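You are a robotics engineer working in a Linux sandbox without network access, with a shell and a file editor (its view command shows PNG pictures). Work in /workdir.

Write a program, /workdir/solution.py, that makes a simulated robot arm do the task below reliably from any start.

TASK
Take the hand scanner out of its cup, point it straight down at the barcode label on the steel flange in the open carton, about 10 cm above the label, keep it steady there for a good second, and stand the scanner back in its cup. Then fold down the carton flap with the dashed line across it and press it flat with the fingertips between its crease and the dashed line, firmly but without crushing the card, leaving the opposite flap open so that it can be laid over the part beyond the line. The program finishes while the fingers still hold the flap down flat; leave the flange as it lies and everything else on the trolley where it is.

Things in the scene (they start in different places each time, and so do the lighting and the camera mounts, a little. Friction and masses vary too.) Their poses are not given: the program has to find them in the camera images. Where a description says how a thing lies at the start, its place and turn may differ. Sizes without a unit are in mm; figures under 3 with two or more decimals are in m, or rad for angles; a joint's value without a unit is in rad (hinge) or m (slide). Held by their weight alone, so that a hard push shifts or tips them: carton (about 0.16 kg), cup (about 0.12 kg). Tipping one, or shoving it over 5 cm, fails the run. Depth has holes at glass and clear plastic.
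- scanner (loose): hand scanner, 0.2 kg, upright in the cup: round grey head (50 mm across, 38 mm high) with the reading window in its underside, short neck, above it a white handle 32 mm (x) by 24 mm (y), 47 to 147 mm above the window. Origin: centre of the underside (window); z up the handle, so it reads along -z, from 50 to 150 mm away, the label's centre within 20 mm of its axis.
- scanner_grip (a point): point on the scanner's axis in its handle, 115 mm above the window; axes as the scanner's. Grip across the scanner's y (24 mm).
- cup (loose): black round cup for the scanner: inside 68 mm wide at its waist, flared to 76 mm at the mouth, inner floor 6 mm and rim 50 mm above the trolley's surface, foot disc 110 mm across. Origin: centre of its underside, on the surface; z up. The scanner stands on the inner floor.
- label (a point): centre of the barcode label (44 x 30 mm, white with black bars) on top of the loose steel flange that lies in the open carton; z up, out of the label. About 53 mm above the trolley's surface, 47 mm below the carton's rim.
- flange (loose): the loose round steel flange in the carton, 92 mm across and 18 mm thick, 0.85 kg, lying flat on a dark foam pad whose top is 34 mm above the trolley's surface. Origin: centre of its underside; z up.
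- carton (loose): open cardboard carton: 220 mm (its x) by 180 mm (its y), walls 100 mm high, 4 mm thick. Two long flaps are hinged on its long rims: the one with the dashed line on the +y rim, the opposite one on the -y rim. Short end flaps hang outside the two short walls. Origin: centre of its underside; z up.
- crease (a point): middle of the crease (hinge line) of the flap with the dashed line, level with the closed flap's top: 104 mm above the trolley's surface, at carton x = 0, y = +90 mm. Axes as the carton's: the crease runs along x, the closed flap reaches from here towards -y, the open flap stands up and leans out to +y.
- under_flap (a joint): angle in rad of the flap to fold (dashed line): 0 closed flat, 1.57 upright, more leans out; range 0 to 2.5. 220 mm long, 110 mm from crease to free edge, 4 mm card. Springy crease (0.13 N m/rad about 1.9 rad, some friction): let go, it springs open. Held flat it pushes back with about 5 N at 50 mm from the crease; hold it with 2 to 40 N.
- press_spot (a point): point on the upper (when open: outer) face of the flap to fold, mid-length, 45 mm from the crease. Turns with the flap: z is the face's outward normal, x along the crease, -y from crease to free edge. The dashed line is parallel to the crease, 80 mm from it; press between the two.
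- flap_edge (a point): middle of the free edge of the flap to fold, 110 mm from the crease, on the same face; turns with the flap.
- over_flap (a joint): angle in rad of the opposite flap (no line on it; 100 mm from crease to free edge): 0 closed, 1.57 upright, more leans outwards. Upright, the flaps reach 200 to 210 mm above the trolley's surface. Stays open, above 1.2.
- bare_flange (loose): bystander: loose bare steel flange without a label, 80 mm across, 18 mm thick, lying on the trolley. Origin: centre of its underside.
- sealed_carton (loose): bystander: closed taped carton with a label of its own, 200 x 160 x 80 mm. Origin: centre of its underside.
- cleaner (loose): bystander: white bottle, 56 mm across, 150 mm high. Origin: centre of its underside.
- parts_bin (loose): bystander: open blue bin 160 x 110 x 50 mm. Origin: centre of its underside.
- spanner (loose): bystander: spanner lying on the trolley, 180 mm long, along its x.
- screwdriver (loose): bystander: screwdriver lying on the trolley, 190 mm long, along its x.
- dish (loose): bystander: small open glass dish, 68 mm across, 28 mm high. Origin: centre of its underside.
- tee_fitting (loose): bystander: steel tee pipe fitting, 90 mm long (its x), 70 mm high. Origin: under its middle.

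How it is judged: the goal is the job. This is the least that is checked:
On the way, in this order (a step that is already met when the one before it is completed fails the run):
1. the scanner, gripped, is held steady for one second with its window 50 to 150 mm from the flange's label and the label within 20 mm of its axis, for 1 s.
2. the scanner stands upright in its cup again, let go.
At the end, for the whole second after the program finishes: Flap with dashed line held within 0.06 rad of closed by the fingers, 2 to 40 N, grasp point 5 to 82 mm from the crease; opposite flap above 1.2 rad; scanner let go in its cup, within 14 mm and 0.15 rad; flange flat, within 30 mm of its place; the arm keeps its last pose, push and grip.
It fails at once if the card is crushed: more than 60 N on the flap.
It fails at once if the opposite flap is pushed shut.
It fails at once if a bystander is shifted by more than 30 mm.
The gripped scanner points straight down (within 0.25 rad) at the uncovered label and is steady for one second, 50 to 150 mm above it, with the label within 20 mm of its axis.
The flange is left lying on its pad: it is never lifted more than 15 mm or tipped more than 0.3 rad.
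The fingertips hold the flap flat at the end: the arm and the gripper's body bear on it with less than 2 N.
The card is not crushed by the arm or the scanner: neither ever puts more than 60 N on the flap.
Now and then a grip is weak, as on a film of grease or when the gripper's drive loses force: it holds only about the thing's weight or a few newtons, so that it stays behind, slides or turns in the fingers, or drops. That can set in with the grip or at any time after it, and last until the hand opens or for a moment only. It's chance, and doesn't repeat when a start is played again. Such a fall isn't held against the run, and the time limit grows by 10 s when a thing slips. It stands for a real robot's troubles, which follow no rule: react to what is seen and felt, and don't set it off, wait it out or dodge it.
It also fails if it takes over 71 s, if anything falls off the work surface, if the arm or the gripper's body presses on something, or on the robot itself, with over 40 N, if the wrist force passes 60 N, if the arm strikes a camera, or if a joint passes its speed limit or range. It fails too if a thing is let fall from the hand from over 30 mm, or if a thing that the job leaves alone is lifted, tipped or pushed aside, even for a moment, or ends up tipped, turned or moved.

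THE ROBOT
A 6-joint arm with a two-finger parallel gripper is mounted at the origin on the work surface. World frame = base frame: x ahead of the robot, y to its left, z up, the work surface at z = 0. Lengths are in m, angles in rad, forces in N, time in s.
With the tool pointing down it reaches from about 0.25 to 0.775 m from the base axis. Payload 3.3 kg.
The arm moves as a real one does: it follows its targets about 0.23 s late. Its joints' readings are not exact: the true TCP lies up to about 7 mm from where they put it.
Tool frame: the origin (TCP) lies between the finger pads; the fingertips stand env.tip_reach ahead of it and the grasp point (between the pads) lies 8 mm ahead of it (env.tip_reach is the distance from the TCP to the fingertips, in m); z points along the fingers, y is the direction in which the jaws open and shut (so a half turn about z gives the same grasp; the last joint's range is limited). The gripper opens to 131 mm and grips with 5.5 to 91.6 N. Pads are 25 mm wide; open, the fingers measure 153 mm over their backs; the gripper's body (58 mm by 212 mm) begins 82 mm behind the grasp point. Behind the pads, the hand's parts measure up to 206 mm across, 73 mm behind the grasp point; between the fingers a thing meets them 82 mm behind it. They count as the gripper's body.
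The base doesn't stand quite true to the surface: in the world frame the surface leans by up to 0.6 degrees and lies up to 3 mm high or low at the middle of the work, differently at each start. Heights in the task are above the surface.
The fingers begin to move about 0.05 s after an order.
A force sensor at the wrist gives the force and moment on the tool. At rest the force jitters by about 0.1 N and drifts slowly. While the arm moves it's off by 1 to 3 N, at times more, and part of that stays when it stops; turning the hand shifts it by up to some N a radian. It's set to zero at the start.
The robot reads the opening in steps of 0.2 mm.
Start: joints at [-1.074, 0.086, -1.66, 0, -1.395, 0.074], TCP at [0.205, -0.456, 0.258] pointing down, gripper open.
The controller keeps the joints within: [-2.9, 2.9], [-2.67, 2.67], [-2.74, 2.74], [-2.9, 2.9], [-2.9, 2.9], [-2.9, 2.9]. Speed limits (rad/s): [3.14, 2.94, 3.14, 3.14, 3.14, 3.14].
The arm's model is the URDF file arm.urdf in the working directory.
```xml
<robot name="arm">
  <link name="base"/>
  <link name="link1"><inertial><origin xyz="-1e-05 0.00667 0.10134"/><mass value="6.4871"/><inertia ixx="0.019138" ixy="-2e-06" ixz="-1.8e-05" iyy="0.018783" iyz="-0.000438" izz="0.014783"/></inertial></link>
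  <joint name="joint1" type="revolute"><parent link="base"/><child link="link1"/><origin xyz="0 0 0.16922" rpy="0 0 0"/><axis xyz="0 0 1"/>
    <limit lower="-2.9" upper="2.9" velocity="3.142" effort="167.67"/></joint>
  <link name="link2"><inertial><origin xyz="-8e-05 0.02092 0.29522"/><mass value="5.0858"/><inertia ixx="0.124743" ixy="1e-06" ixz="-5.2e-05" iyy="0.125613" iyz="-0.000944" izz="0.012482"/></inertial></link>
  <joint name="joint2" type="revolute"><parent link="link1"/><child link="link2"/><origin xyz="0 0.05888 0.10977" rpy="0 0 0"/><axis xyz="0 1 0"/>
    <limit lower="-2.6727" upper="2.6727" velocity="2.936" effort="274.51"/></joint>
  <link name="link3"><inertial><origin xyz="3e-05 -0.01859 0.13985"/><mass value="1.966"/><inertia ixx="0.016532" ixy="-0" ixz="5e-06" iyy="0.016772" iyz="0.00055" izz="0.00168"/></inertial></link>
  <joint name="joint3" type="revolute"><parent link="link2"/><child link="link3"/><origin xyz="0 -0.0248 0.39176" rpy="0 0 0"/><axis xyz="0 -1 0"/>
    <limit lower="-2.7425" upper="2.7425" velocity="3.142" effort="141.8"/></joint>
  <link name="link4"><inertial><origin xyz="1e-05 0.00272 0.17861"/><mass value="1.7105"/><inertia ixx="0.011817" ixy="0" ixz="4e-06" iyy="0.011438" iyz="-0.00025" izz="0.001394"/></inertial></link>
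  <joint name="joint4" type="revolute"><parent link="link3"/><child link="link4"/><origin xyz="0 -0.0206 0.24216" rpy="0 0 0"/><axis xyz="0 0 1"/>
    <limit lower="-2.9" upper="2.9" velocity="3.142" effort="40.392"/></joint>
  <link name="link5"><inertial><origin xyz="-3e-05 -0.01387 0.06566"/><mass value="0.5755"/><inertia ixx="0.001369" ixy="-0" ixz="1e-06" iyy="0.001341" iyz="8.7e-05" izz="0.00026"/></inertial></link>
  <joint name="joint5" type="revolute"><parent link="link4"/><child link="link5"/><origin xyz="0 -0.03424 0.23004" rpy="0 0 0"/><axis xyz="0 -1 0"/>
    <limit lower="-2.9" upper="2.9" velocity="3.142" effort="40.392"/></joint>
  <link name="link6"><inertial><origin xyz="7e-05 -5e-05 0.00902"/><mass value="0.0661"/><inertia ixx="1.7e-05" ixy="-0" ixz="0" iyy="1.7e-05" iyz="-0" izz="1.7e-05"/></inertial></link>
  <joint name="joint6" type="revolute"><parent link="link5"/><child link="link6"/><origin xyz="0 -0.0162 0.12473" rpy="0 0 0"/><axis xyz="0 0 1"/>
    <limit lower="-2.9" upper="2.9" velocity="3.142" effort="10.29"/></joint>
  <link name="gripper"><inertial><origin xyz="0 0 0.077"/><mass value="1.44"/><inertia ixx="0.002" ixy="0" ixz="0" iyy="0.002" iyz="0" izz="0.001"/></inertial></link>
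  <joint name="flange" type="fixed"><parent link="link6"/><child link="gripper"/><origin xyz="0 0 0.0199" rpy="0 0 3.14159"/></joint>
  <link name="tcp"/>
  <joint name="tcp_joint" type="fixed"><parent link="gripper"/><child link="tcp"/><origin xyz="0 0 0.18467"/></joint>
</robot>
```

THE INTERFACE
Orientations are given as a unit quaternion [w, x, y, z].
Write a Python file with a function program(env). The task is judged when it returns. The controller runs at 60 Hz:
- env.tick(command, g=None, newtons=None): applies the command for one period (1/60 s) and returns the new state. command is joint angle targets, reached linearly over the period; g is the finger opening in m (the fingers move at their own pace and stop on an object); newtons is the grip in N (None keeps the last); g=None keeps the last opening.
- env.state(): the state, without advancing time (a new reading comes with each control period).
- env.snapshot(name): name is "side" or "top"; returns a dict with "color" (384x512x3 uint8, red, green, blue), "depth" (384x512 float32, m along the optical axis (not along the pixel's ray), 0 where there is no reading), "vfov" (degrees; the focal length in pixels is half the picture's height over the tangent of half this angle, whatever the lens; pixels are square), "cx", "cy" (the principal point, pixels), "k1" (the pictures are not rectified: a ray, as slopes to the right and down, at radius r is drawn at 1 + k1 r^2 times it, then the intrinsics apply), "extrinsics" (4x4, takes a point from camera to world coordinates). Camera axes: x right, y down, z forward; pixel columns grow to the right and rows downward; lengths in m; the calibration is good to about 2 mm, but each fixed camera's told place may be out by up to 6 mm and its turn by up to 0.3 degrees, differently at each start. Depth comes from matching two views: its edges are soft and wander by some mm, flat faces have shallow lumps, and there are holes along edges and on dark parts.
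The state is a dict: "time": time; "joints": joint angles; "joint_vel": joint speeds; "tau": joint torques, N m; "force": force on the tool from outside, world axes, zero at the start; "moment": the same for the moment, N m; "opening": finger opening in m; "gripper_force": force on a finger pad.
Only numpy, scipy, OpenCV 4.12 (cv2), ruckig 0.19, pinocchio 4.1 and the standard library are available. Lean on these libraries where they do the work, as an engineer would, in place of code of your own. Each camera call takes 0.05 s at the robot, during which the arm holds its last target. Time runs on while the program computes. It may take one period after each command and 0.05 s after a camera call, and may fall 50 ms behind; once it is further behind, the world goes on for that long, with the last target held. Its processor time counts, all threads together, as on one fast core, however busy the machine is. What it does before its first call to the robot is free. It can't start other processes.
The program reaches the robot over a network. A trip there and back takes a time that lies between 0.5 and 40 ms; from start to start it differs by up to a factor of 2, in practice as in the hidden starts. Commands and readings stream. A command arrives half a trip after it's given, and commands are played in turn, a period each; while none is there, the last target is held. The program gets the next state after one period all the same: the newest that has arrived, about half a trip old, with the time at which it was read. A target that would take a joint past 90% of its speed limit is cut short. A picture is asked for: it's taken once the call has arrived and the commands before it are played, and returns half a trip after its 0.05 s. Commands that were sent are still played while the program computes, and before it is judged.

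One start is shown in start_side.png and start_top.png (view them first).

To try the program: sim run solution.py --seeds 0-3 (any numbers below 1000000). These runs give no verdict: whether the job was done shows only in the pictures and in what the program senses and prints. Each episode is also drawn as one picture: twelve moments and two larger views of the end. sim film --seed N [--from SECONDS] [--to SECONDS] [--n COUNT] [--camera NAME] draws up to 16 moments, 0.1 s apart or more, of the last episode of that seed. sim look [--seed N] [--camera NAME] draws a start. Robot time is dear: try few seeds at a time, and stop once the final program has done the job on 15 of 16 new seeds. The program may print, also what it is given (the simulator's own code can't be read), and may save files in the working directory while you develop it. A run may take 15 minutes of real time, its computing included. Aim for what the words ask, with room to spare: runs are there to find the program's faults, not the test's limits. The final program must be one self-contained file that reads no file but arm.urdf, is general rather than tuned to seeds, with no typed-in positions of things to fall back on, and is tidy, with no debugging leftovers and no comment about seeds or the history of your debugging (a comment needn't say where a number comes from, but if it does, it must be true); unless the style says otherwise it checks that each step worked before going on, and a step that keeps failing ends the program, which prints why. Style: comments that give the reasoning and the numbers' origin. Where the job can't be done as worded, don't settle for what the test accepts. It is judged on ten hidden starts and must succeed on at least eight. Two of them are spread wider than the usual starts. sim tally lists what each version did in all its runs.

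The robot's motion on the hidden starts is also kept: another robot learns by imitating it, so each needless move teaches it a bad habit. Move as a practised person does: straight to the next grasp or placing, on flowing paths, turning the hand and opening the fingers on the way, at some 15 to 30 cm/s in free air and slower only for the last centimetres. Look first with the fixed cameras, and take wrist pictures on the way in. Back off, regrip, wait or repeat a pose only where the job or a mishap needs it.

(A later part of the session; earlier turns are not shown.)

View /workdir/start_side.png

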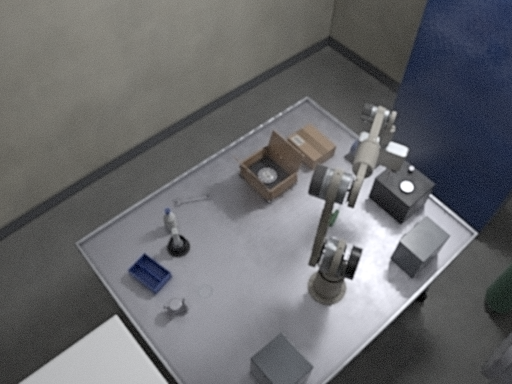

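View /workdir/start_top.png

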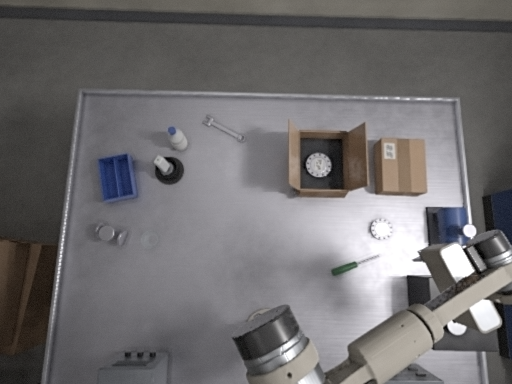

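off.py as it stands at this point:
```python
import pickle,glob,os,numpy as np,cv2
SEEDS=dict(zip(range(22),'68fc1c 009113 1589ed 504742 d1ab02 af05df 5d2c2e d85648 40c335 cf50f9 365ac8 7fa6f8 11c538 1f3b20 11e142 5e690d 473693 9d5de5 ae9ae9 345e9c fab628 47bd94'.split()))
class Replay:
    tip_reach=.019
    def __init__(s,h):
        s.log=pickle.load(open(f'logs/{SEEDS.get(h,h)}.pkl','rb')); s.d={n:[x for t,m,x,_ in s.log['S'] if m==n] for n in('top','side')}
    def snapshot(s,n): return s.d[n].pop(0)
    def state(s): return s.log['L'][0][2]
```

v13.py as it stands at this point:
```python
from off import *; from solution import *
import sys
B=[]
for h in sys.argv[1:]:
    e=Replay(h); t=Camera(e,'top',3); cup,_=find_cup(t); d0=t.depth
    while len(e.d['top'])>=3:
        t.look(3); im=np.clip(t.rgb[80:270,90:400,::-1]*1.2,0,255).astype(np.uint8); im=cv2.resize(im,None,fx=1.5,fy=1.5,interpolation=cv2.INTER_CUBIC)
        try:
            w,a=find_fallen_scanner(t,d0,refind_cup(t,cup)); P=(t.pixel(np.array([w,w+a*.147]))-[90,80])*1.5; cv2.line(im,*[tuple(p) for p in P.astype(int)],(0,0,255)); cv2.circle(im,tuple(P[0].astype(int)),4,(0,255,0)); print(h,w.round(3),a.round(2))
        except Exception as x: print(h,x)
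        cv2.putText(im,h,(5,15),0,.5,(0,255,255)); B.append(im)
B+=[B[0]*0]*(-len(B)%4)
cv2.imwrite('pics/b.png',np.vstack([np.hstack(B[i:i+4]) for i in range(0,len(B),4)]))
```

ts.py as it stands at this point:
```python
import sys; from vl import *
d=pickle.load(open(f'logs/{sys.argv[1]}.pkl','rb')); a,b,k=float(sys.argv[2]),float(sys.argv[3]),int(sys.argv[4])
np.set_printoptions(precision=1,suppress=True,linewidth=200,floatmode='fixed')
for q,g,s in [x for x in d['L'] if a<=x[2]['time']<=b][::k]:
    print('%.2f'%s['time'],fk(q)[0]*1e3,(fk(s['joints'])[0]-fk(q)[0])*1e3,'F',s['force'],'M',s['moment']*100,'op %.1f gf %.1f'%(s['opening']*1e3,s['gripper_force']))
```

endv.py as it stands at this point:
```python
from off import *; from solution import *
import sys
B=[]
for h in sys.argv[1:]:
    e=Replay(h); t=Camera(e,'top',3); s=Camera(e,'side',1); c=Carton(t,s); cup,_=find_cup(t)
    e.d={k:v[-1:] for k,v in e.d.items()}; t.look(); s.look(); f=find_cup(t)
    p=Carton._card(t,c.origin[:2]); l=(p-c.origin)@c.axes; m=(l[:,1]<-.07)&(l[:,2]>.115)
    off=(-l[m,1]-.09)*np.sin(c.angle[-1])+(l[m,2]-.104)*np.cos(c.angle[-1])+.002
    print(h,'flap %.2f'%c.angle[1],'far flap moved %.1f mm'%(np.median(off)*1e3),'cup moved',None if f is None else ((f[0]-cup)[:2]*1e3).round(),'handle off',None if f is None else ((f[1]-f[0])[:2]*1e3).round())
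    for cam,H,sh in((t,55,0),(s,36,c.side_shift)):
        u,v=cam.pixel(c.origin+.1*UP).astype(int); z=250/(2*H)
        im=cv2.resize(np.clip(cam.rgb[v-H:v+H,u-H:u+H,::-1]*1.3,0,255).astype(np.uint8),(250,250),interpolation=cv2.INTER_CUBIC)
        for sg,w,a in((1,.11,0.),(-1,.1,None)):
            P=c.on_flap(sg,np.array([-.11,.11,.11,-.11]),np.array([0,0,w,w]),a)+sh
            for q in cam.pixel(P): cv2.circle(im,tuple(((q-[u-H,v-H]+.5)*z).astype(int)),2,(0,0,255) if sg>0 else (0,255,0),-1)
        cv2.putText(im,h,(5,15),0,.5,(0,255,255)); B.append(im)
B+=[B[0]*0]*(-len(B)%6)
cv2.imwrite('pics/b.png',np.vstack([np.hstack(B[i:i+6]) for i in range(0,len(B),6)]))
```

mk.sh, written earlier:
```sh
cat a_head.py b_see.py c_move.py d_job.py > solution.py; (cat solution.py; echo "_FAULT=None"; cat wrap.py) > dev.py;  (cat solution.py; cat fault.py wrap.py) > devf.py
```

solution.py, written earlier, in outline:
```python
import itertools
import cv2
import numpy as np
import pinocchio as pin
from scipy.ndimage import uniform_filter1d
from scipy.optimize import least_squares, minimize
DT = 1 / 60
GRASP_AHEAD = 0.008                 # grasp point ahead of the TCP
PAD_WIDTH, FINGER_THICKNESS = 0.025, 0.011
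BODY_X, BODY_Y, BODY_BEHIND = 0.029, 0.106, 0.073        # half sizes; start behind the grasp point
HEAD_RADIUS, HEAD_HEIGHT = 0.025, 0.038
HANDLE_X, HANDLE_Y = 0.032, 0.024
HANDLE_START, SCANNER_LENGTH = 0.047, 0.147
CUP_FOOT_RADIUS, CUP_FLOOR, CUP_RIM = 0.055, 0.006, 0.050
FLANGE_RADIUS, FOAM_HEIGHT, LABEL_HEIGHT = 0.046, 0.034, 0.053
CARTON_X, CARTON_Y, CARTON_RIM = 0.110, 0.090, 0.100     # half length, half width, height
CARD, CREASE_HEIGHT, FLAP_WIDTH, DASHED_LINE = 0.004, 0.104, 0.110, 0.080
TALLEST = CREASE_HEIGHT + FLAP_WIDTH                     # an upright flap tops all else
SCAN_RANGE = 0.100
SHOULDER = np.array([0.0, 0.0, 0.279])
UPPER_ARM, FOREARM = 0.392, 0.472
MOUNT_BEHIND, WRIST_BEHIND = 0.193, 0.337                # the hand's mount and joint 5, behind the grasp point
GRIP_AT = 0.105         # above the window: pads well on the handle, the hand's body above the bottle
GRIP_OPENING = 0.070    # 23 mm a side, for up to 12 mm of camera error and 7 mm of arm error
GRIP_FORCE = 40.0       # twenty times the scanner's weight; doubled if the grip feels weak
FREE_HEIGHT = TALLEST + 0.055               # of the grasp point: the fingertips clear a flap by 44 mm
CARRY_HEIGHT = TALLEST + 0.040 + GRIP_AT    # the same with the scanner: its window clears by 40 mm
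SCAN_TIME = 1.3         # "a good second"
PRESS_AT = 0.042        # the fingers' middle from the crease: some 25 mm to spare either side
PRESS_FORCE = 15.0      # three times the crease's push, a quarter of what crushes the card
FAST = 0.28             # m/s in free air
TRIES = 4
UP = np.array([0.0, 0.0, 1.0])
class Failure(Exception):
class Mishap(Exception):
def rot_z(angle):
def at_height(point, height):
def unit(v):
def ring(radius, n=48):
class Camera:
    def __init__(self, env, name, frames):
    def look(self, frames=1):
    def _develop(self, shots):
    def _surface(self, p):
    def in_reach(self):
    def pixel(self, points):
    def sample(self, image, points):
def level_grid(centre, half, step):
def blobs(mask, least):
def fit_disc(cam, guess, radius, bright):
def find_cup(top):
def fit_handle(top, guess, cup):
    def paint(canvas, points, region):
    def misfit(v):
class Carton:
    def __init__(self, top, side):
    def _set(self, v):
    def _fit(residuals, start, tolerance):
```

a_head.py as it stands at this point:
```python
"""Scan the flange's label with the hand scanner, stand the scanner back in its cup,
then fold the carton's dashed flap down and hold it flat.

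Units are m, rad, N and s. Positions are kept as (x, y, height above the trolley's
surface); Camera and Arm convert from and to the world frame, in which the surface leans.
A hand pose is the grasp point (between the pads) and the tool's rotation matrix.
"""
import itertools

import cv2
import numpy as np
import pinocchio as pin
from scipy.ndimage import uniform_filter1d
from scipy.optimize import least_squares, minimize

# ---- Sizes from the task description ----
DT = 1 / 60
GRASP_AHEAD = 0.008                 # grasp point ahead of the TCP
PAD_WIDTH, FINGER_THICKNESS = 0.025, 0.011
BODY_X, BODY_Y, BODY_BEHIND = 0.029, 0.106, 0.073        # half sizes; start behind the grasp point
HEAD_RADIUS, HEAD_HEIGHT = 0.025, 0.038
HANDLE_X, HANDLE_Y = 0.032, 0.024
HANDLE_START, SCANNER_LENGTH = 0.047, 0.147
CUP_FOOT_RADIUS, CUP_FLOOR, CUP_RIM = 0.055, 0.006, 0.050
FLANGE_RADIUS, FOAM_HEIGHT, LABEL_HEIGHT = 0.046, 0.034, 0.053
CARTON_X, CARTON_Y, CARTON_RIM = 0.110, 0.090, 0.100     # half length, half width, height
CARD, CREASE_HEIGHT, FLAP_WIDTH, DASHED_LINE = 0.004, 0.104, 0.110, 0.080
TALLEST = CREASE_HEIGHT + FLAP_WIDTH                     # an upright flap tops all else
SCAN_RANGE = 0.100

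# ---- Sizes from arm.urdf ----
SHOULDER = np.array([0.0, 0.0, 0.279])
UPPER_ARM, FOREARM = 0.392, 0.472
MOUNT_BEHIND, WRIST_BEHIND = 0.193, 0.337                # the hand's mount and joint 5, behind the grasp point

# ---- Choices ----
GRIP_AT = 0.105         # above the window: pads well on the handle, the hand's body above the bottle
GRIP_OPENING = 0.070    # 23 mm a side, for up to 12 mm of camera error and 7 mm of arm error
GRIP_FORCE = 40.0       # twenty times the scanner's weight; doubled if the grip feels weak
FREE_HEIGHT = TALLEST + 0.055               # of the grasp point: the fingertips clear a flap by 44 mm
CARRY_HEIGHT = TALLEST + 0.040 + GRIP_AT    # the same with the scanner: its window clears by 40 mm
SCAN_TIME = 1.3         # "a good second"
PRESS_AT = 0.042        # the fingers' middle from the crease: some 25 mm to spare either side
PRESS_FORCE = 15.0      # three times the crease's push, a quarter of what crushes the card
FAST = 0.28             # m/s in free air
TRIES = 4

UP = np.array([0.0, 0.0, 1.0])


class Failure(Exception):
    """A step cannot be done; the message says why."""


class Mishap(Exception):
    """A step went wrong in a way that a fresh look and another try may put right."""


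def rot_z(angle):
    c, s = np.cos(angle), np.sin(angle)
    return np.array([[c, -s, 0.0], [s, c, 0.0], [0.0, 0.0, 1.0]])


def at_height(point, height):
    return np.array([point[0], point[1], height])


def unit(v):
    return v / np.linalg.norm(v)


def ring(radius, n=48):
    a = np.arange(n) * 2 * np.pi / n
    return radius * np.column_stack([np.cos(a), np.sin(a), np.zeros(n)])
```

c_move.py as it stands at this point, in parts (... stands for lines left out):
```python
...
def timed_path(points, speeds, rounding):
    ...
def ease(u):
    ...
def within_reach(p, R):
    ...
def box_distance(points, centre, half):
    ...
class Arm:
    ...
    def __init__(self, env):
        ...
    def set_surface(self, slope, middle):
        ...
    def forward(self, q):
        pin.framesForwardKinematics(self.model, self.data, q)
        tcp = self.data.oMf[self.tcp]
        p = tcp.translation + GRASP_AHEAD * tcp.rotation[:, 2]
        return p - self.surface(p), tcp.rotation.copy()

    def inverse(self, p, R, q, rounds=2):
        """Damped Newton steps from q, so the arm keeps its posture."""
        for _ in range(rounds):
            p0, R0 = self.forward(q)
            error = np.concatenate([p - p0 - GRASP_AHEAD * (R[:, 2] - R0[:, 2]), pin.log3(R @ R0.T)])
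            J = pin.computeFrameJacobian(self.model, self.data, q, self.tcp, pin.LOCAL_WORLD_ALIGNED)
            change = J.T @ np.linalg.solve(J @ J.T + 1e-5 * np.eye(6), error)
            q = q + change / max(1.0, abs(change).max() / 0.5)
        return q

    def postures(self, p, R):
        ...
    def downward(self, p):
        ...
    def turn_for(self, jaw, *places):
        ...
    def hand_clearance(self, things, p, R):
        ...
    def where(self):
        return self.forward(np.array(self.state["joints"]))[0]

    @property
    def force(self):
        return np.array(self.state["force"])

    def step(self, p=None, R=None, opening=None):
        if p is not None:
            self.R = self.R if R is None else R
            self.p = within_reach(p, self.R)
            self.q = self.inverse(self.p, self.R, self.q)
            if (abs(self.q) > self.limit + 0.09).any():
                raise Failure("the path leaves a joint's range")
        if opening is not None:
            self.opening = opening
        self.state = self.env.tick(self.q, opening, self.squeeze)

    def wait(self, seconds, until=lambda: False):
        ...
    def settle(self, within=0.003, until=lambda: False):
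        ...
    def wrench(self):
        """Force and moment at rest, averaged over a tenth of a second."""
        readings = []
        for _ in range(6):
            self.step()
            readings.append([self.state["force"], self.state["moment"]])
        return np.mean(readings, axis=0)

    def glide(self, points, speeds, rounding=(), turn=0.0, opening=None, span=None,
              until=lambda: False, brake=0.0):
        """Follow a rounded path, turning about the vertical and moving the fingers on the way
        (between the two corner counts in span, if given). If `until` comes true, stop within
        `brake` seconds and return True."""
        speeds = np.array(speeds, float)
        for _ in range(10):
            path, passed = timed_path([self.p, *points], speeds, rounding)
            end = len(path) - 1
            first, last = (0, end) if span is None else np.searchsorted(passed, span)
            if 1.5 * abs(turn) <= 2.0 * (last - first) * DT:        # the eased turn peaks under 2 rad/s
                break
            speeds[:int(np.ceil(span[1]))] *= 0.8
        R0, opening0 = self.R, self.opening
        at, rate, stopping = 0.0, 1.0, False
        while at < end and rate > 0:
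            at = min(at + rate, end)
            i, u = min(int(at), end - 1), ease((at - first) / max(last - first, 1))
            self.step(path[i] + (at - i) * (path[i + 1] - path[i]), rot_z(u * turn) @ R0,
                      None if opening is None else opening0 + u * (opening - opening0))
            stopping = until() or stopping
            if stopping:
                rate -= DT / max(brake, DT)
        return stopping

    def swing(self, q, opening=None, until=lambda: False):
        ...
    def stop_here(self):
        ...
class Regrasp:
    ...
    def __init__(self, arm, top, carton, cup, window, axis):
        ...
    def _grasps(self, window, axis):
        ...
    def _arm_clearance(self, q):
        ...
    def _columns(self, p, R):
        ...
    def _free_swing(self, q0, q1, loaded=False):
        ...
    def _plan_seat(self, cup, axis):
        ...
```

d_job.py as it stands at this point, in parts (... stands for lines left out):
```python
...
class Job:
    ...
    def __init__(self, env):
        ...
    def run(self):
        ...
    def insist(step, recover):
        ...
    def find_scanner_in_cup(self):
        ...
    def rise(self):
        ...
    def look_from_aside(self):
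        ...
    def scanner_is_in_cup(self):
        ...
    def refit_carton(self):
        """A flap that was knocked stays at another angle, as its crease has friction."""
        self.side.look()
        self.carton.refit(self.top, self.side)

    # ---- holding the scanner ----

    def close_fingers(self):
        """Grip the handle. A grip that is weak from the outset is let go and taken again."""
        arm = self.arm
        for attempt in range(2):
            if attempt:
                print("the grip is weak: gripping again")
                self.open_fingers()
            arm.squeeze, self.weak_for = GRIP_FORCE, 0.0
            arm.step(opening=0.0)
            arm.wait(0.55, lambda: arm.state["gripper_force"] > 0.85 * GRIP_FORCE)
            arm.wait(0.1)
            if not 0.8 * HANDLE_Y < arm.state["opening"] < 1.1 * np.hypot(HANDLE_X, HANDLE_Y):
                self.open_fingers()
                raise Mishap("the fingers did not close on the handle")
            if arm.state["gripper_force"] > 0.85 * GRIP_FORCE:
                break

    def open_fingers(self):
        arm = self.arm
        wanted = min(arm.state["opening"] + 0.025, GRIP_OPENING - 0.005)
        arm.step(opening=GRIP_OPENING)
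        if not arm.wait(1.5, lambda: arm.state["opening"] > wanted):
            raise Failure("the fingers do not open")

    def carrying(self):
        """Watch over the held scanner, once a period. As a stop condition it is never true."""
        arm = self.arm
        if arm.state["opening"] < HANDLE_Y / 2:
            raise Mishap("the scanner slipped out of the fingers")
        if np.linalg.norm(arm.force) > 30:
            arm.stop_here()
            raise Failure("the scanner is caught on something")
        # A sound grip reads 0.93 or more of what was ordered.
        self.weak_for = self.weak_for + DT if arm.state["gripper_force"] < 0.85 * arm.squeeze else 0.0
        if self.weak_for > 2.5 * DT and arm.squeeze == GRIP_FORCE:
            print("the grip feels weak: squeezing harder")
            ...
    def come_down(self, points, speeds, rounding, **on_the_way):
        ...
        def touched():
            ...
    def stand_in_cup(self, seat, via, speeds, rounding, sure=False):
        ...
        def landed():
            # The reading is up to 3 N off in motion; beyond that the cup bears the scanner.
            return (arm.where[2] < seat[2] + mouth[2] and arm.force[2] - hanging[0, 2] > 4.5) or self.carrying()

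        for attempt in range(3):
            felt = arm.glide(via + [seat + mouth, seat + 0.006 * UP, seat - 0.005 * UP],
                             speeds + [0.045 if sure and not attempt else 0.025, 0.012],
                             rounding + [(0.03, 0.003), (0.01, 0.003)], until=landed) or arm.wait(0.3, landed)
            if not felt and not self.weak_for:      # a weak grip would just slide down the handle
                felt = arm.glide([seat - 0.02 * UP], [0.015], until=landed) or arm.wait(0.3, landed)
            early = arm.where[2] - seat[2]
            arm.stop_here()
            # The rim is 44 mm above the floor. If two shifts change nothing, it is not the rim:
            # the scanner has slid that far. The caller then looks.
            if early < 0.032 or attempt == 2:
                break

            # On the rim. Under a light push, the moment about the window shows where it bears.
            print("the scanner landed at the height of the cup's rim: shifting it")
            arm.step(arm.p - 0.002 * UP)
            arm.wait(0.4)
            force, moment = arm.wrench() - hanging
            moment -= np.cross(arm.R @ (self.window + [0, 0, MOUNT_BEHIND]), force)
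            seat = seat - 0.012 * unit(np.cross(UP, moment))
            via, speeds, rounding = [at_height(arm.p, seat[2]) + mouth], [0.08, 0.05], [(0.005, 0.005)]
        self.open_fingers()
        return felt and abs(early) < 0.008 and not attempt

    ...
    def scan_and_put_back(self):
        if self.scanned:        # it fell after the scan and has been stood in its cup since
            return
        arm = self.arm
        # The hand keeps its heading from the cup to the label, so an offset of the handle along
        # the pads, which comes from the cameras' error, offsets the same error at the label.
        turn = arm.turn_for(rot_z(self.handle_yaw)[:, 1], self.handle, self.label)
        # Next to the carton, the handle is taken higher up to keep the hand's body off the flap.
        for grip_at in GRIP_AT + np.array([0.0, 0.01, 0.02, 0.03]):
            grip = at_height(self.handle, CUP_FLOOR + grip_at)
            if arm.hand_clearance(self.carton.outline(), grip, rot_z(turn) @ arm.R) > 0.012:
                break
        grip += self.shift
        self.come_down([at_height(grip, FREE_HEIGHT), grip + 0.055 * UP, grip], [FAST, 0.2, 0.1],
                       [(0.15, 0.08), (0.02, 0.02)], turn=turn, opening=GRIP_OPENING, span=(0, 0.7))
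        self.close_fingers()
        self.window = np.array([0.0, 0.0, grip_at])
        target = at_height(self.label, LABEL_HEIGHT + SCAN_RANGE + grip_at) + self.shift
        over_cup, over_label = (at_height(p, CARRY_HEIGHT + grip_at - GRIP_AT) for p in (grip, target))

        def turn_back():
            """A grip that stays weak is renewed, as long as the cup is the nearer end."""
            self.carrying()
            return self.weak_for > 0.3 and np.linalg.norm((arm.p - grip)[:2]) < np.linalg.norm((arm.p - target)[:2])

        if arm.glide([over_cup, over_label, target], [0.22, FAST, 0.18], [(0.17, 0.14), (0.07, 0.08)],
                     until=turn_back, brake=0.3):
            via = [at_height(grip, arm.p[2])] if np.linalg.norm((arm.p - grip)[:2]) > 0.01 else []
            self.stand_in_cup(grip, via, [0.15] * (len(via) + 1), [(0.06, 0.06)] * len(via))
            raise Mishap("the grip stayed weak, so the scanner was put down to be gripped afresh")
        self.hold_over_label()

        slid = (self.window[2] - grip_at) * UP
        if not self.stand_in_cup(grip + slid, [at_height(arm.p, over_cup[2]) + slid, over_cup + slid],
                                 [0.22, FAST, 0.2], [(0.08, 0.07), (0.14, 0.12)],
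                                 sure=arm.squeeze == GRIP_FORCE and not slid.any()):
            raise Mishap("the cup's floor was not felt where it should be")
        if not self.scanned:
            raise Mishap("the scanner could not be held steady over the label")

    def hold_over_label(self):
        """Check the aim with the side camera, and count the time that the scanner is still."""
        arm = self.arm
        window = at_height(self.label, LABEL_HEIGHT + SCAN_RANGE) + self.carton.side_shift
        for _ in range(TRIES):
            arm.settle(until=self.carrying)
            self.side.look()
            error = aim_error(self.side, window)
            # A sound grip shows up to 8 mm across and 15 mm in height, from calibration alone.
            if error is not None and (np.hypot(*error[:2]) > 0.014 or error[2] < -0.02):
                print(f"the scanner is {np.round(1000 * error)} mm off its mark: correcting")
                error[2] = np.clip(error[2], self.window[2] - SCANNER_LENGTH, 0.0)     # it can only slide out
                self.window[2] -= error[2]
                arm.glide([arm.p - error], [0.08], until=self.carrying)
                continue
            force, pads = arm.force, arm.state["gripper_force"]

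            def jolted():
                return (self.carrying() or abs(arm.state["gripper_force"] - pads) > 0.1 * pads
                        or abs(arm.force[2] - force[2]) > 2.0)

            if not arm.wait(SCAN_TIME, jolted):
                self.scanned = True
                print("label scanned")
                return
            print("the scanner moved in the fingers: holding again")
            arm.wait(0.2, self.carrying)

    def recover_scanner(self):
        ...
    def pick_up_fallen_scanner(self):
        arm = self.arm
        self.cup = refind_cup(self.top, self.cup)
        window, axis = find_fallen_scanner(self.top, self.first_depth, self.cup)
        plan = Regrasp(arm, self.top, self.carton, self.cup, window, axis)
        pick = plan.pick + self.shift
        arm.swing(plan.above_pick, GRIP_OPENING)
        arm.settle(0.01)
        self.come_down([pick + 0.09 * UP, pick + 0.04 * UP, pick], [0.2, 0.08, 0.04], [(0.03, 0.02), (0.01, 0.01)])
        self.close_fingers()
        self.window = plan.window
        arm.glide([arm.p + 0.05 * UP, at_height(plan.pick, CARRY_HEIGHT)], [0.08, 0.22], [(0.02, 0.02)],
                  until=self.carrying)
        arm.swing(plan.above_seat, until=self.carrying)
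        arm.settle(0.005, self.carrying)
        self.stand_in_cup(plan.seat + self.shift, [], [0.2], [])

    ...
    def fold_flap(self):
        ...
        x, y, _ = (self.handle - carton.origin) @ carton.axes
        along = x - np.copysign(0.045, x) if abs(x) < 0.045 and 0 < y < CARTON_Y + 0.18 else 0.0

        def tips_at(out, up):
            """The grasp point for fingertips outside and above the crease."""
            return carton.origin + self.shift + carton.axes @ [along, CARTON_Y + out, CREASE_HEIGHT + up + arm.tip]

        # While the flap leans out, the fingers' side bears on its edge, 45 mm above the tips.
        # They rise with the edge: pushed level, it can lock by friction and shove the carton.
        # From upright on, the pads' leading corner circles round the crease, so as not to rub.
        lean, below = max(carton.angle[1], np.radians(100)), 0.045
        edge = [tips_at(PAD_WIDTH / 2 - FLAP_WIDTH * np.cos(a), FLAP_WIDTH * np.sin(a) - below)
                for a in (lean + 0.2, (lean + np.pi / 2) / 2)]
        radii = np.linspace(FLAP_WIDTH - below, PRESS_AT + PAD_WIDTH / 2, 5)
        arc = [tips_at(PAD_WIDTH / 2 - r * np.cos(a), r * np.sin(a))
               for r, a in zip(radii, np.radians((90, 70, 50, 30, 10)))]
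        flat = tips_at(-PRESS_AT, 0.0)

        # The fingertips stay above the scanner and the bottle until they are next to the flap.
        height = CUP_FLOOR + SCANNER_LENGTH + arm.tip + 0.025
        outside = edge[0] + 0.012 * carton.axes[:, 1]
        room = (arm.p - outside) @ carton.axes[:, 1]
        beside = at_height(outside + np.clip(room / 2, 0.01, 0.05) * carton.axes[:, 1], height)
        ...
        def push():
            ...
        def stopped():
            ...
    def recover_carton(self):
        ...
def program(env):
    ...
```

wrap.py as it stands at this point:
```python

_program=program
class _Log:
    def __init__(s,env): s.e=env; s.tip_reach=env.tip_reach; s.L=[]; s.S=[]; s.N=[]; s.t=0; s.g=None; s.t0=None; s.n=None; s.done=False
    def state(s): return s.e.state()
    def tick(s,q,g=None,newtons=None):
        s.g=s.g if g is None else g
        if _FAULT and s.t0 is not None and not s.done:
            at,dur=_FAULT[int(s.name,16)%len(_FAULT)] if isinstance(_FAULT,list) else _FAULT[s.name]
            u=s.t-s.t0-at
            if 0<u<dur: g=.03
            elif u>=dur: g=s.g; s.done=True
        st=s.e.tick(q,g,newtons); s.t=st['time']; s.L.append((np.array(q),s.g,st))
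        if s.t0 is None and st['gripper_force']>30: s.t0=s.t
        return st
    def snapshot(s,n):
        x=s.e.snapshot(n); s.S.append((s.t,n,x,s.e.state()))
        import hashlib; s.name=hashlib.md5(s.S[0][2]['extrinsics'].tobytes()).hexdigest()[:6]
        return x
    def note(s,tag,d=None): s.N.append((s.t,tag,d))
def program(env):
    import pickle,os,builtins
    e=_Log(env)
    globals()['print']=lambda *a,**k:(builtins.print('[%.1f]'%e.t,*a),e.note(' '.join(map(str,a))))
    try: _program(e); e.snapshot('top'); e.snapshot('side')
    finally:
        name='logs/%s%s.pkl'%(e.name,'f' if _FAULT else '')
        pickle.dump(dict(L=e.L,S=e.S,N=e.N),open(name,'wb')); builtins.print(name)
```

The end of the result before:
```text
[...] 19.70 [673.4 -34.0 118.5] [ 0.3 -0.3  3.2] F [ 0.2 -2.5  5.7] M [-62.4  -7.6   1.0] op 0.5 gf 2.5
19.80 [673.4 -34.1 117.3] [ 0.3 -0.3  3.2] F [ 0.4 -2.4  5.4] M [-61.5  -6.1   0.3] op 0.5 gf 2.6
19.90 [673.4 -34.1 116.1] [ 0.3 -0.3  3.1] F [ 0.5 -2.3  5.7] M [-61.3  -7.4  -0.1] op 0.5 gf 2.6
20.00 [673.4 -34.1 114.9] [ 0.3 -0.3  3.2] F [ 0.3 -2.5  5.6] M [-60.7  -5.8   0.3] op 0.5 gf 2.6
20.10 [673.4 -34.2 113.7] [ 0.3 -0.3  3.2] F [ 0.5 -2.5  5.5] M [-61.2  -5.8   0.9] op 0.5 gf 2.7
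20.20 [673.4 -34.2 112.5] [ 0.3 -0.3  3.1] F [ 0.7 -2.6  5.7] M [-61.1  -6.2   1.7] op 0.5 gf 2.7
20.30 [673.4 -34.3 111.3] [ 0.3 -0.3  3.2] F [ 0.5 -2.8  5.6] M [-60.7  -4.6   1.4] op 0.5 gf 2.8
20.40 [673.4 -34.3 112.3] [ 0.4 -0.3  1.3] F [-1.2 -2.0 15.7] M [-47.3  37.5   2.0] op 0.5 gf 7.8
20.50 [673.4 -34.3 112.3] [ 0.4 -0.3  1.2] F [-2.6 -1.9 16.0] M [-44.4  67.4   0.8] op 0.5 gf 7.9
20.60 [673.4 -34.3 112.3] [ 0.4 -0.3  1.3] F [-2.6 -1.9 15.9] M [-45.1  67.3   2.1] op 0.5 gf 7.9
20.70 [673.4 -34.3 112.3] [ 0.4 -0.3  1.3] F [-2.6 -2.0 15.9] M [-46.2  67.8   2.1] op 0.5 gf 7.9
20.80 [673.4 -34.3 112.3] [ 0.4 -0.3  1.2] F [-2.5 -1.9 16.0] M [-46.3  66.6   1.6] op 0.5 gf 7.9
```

```bash
cd /workdir; cat > v18.py <<'E'
from off import *; from solution import *
import sys
B=[]
for h in('6c4f53','316537'):
    e=Replay(h); t=Camera(e,'top',3); s=Camera(e,'side',1); c=Carton(t,s); g0=t.grey
    e.d={k:v[-1:] for k,v in e.d.items()}; t.look(); u,v=t.pixel(c.origin+.1*UP).astype(int); w=np.s_[v-50:v+50,u-50:u+50]
    B.append(cv2.resize(np.clip(np.dstack([g0[w],g0[w],t.grey[w]])*1.4,0,255).astype(np.uint8),(450,450),interpolation=cv2.INTER_CUBIC))
e=Replay('a76d5f'); t=Camera(e,'top',3); s=Camera(e,'side',1); c=Carton(t,s); L=find_label(t,c)+c.side_shift; s.look(); u,v=s.pixel(L+.1*UP).astype(int); w=np.s_[v-25:v+25,u-25:u+25]
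xyz=s.xyz; m=(np.linalg.norm(xyz[...,:2]-L[:2],axis=-1)<.05)&(xyz[...,2]>.088)&(xyz[...,2]<.203)&(s.brown<.1)
im=np.clip(s.rgb[w][...,::-1]*1.3,0,255).astype(np.uint8); im[m[w],1]=255
B.append(cv2.resize(im,(450,450),interpolation=cv2.INTER_NEAREST)); print(aim_error(s,L+.1*UP))
cv2.imwrite('pics/b.png',np.hstack(B))
E
python3 v18.py; python3 v13.py b0550ef >/dev/null; cp pics/b.png pics/a.png; python3 v18.py
```

View /workdir/pics/b.png

View /workdir/pics/a.png

```text
[-0.01288483 -0.01095975 -0.0236753 ]
[-0.01288483 -0.01095975 -0.0236753 ]
```

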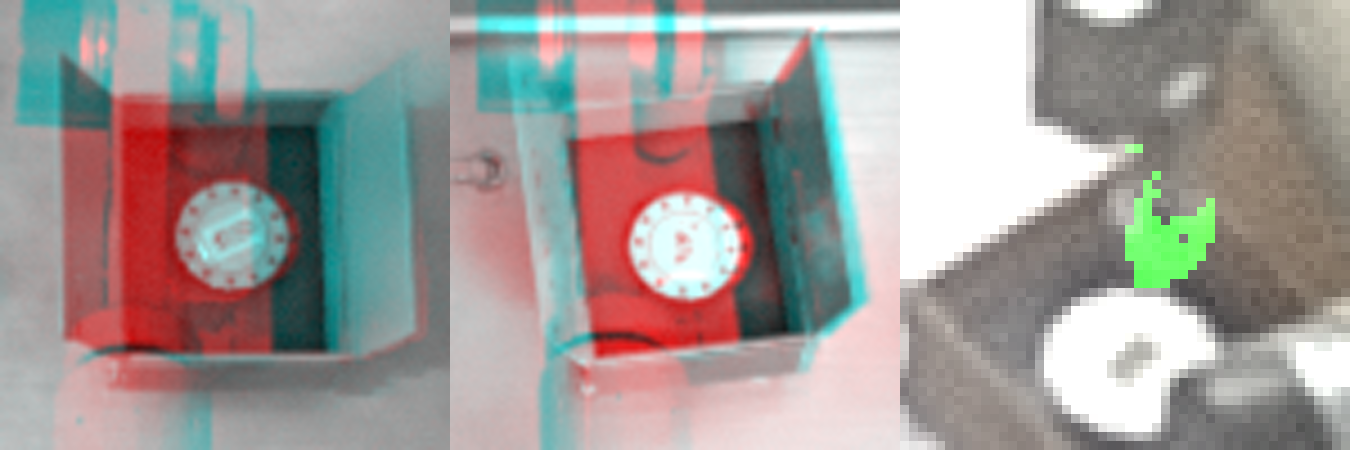

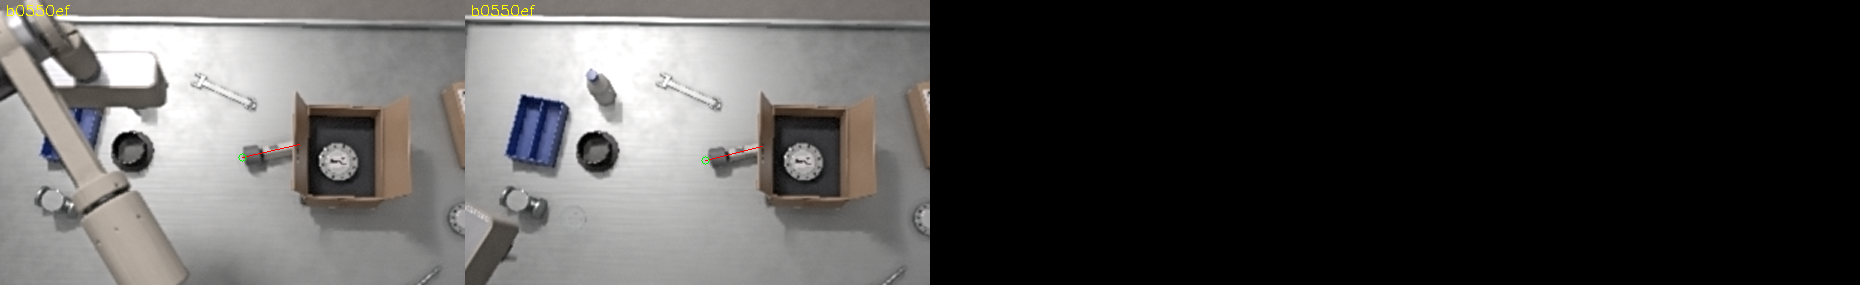

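```bash
cd /workdir; python3 - <<'E'
def rep(s,a,b,n=1):
    assert s.count(a)>=1,a
    return s.replace(a,b,n)
def between(s,a,b,new):
    i=s.index(a); j=s.index(b,i); return s[:i]+new+s[j:]
s=open('a_head.py').read()
s=rep(s,"\n# ---- Choices","""
# ---- Measured on this robot ----
# Closing on the handle, the fingers meet it on average 4 mm to the left of where joints and
# cameras put it, 0.6 m from the base. That is taken up as an offset of joint 1's reading.
JOINT_OFFSETS = np.array([-0.007, 0, 0, 0, 0, 0])

# ---- Choices""")
open('a_head.py','w').write(s)
s=open('c_move.py').read()
s=rep(s,"pin.framesForwardKinematics(self.model, self.data, q)","pin.framesForwardKinematics(self.model, self.data, q + JOINT_OFFSETS)")
s=rep(s,"computeFrameJacobian(self.model, self.data, q, self.tcp,","computeFrameJacobian(self.model, self.data, q + JOINT_OFFSETS, self.tcp,")
s=rep(s,"speeds[:int(np.ceil(span[1]))] *= 0.8","speeds[:int(np.ceil(span[1])) + 1] *= 0.85")
s=rep(s,"        for _ in range(10):\n            path","        for _ in range(15):\n            path")
s=rep(s,'''    def step(self, p=None''','''    @property
    def moment(self):
        return np.array(self.state["moment"])

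    def step(self, p=None''')
s=rep(s,'[self.state["force"], self.state["moment"]]','[self.force, self.moment]')
open('c_move.py','w').write(s)
s=open('d_job.py').read()
s=between(s,'    def close_fingers','    def open_fingers','''    def close_fingers(self):
        """Grip the handle; a grip that is weak from the outset is let go and taken again.

        Returns how far from the middle of the jaws the handle stood. The finger that meets it
        first gives the wrist a moment of about 0.1 N m, and the opening then tells how far."""
        arm = self.arm
        free, touches = arm.moment, []

        def gripped():
            twist = (arm.moment - free) @ arm.R[:, 0]
            if abs(twist) > 0.07:
                touches.append((-np.sign(twist), arm.state["opening"]))
            return arm.state["gripper_force"] > 0.85 * GRIP_FORCE

        for attempt in range(2):
            if attempt:
                print("the grip is weak: gripping again")
                self.open_fingers()
            arm.squeeze, self.weak_for = GRIP_FORCE, 0.0
            arm.step(opening=0.0)
            arm.wait(0.55, gripped)
            arm.wait(0.1)
            if not 0.8 * HANDLE_Y < arm.state["opening"] < 1.1 * np.hypot(HANDLE_X, HANDLE_Y):
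                self.open_fingers()
                raise Mishap("the fingers did not close on the handle")
            if gripped():
                break
        side, opening = touches[0] if touches else (0, 0.0)
        return side * np.clip((opening - arm.state["opening"]) / 2, 0.0, 0.012) * arm.R[:, 1]

''')
s=rep(s,'''        self.close_fingers()
        self.window = np.array([0.0, 0.0, grip_at])''','''        # Across the jaws that error is felt, and allowed for at the label and at the flap.
        self.shift = self.shift + self.close_fingers()
        self.window = np.array([0.0, 0.0, grip_at])''')
s=rep(s,"[0.045 if sure","[0.035 if sure")
s=rep(s,"seat - 0.02 * UP], [0.015]","seat - 0.03 * UP], [0.015]")
s=between(s,'            seat = seat - 0.012','        self.open_fingers()\n        return felt','''            seat = seat - 0.012 * unit(np.cross(UP, moment))
            arm.glide([at_height(arm.p, seat[2]) + mouth], [0.08])
            arm.settle(until=self.carrying)
            via, speeds, rounding = [], [0.05], []
''')
s=between(s,'            # A sound grip shows up','                print(f"the scanner is','''            # The estimate itself scatters by some 5 mm across and 9 mm in height, more in glare,
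            # so only what a slip would explain is corrected.
            if error is not None and (np.hypot(*error[:2]) > 0.02 or error[2] < -0.025):
''')
s=between(s,'        # While the flap leans out','        flat = tips_at','''        # A sideways push of under 2 N can slide the carton, so the lever is kept long and
        # friction is made to help. While the flap leans out, the fingers' side bears on its
        # edge, just above the tips, and they rise with it: pushed level, it can lock. From upright
        # on, the pads' leading corner spirals in on the crease, and its drag offsets the push.
        lean = max(carton.angle[1] + 0.2, np.radians(115))
        edge = [tips_at(PAD_WIDTH / 2 - FLAP_WIDTH * np.cos(a), FLAP_WIDTH * np.sin(a) - 0.027)
                for a in (lean, np.radians(105))]
        last = PRESS_AT + PAD_WIDTH / 2
        arc = [tips_at(PAD_WIDTH / 2 - r * np.cos(a), r * np.sin(a))
               for r, a in zip(last + np.array([0.024, 0.016, 0.007, 0.001, 0.0]), np.radians((90, 70, 50, 30, 10)))]
''')
open('d_job.py','w').write(s)
s=open('wrap.py').read()
s=rep(s,"_program=program\n","""_program=program
_cf=Job.close_fingers
def _c(self):
    o=_cf(self); print('touch offset %.1f opening %.1f'%(o@self.arm.R[:,1]*-1e3,self.arm.state['opening']*1e3)); return o
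Job.close_fingers=_c
""")
open('wrap.py','w').write(s)
E
python3 v13.py 98c9a4f; cp pics/b.png pics/a.png; python3 ts.py 98c9a4f 13.7 15 4 | cut -c1-5,45-
cat > fault.py <<'E'
_FAULT={'6fe333':(1.8,.02),'0feba5':(6.3,.035),'3b877a':(99,0),'98c9a4':(99,0)}
_sic=Job.stand_in_cup
def _s(self,seat,*a,**k):
    if self.arm.env.name=='3b877a': seat=seat+[.012,.016,0]
    return _sic(self,seat,*a,**k)
Job.stand_in_cup=_s
E
sh mk.sh; sim run dev.py --seeds 106,120,124,12 | grep -v -e printed: -e drawn; python3 endv.py 6c4f53 316537 a75149 11c538; sim run devf.py --seeds 100,101,103 | grep -v -e printed: -e drawn
```

View /workdir/pics/a.png

```text
98c9a4f [0.471 0.436 0.185] [-0.06  0.05 -1.  ]
98c9a4f [0.464 0.442 0.185] [ 0.04 -0.06 -1.  ]
13.70 [ 0.1  0.1 -0.4] M [ 0.4 -0.1 -0.3] op 70.1 gf 0.0
13.77 [-0.1  0.0 -0.4] M [ 0.4 -0.1  0.0] op 70.1 gf 0.0
13.830.0  0.1  0.1] M [ 0.6  0.5 -0.2] op 65.0 gf 0.0
13.900.2  0.1 -0.0] M [-0.2  0.4  0.1] op 52.1 gf 0.0
13.97.2 0.4 0.8] M [-3.1 24.8 -1.1] op 37.1 gf 1.2
14.03.1 0.1 3.5] M [-5.3 11.7  1.4] op 35.9 gf 40.0
14.100.3 -0.3  3.9] M [-16.3  22.4   2.5] op 35.9 gf 40.0
14.17 [-0.5 -0.6  3.8] M [-24.0  28.9   2.1] op 35.9 gf 40.0
14.23 [-0.4 -0.6  3.8] M [-23.7  26.9   1.5] op 35.9 gf 40.0
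14.30] F [-0.5 -0.6  3.8] M [-22.7  27.7   2.8] op 35.9 gf 40.0
14.37] F [ 0.0 -0.0  3.5] M [-11.9  15.8   2.6] op 35.9 gf 40.0
14.43] F [ 1.5  0.4 -3.8] M [ 2.6 -4.3  0.4] op 35.9 gf 40.0
14.50] F [-0.2 -1.0 -4.9] M [-7.8  8.3  0.6] op 35.9 gf 40.0
14.57] F [ 0.4 -0.1 -1.9] M [-0.0 -5.5  0.6] op 31.9 gf 19.3
14.63] F [-0.2  1.0 -0.6] M [ 0.5 -4.6  0.0] op 31.9 gf 17.6
14.70] F [-1.6  0.9 -1.5] M [ 2.5  2.7 -0.8] op 31.9 gf 17.5
14.77] F [-0.6  0.7 -0.0] M [ 1.3 -1.9  0.0] op 19.8 gf 0.0
14.83] F [0.3 0.7 0.1] M [ 2.0  0.1 -0.7] op 4.9 gf 0.0
14.90] F [-0.2  0.4  1.1] M [-0.3  1.8  0.9] op 8.6 gf 0.0
14.97] F [-0.6  0.5  1.0] M [ 0.7 -1.4  0.9] op 21.5 gf 0.0
seed 106: ran (20.68 s, 0.45 s of it while the program computed)
  peaks (forces smoothed over 0.04 s; joint_speed as a share of its limit): {'wrist_N': 18.09, 'joint_speed': 0.45}
    [5.0] touch offset 2.7 opening 23.8
    [9.3] label scanned
    [19.3] flap held flat with 18 N, +2 mm from the expected height
    logs/6c4f53.pkl
seed 120: ran (22.52 s, 0.34 s of it while the program computed)
  peaks (forces smoothed over 0.04 s; joint_speed as a share of its limit): {'wrist_N': 15.7, 'joint_speed': 0.44}
    [5.6] touch offset 4.7 opening 23.8
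    [10.4] label scanned
    [21.1] flap held flat with 15 N, -3 mm from the expected height
    logs/316537.pkl
seed 124: ran (27.07 s, 0.38 s of it while the program computed)
  peaks (forces smoothed over 0.04 s; joint_speed as a share of its limit): {'wrist_N': 17.92, 'joint_speed': 0.41}
    [5.6] touch offset 4.7 opening 23.8
    [5.7] the grip feels weak: squeezing harder
    [6.4] the scanner slipped out of the fingers
    [9.3] touch offset -0.8 opening 23.8
    [14.4] label scanned
    [25.7] flap held flat with 17 N, -0 mm from the expected height
    logs/a75149.pkl
seed 12: ran (22.01 s, 0.4 s of it while the program computed)
  peaks (forces smoothed over 0.04 s; joint_speed as a share of its limit): {'wrist_N': 18.93, 'joint_speed': 0.61}
    [5.8] touch offset -3.8 opening 25.7
    [10.4] label scanned
    [20.6] flap held flat with 18 N, +3 mm from the expected height
    logs/11c538.pkl
4 run
6c4f53 flap 2.07 far flap moved -0.1 mm cup moved [0. 0.] handle off [-4. -4.]
316537 flap 1.98 far flap moved -2.1 mm cup moved [-0. -1.] handle off [-1. -6.]
a75149 flap 2.05 far flap moved -1.5 mm cup moved [-0. -1.] handle off [-2. -9.]
11c538 flap 1.96 far flap moved -0.8 mm cup moved [0. 0.] handle off [-10.  -3.]
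seed 100: ran (24.58 s, 0.53 s of it while the program computed)
  peaks (forces smoothed over 0.04 s; joint_speed as a share of its limit): {'wrist_N': 18.36, 'joint_speed': 0.43}
    [5.5] touch offset 6.6 opening 23.8
    [10.8] label scanned
    [16.1] the cup's floor was not felt where it should be
    [23.0] flap held flat with 18 N, +0 mm from the expected height
    logs/6fe333f.pkl
seed 101: ran (27.54 s, 1.07 s of it while the program computed)
  peaks (forces smoothed over 0.04 s; joint_speed as a share of its limit): {'wrist_N': 36.03, 'joint_speed': 0.34}
    [5.7] touch offset 2.7 opening 23.8
    [10.8] label scanned
    [12.0] the grip feels weak: squeezing harder
    [14.7] the scanner landed at the height of the cup's rim: shifting it
    [17.1] the scanner landed at the height of the cup's rim: shifting it
    [19.6] the cup's floor was not felt where it should be
    [26.1] flap held flat with 20 N, -0 mm from the expected height
    logs/0feba5f.pkl
seed 103: ran (30.71 s, 0.6 s of it while the program computed)
  peaks (forces smoothed over 0.04 s; joint_speed as a share of its limit): {'wrist_N': 43.45, 'joint_speed': 0.36}
    [5.2] touch offset -6.6 opening 23.8
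    [9.8] label scanned
    [13.3] the scanner landed at the height of the cup's rim: shifting it
    [15.7] the scanner landed at the height of the cup's rim: shifting it
    [20.3] the cup's floor was not felt where it should be
    [29.3] flap held flat with 19 N, +0 mm from the expected height
    logs/3b877af.pkl
3 run
```

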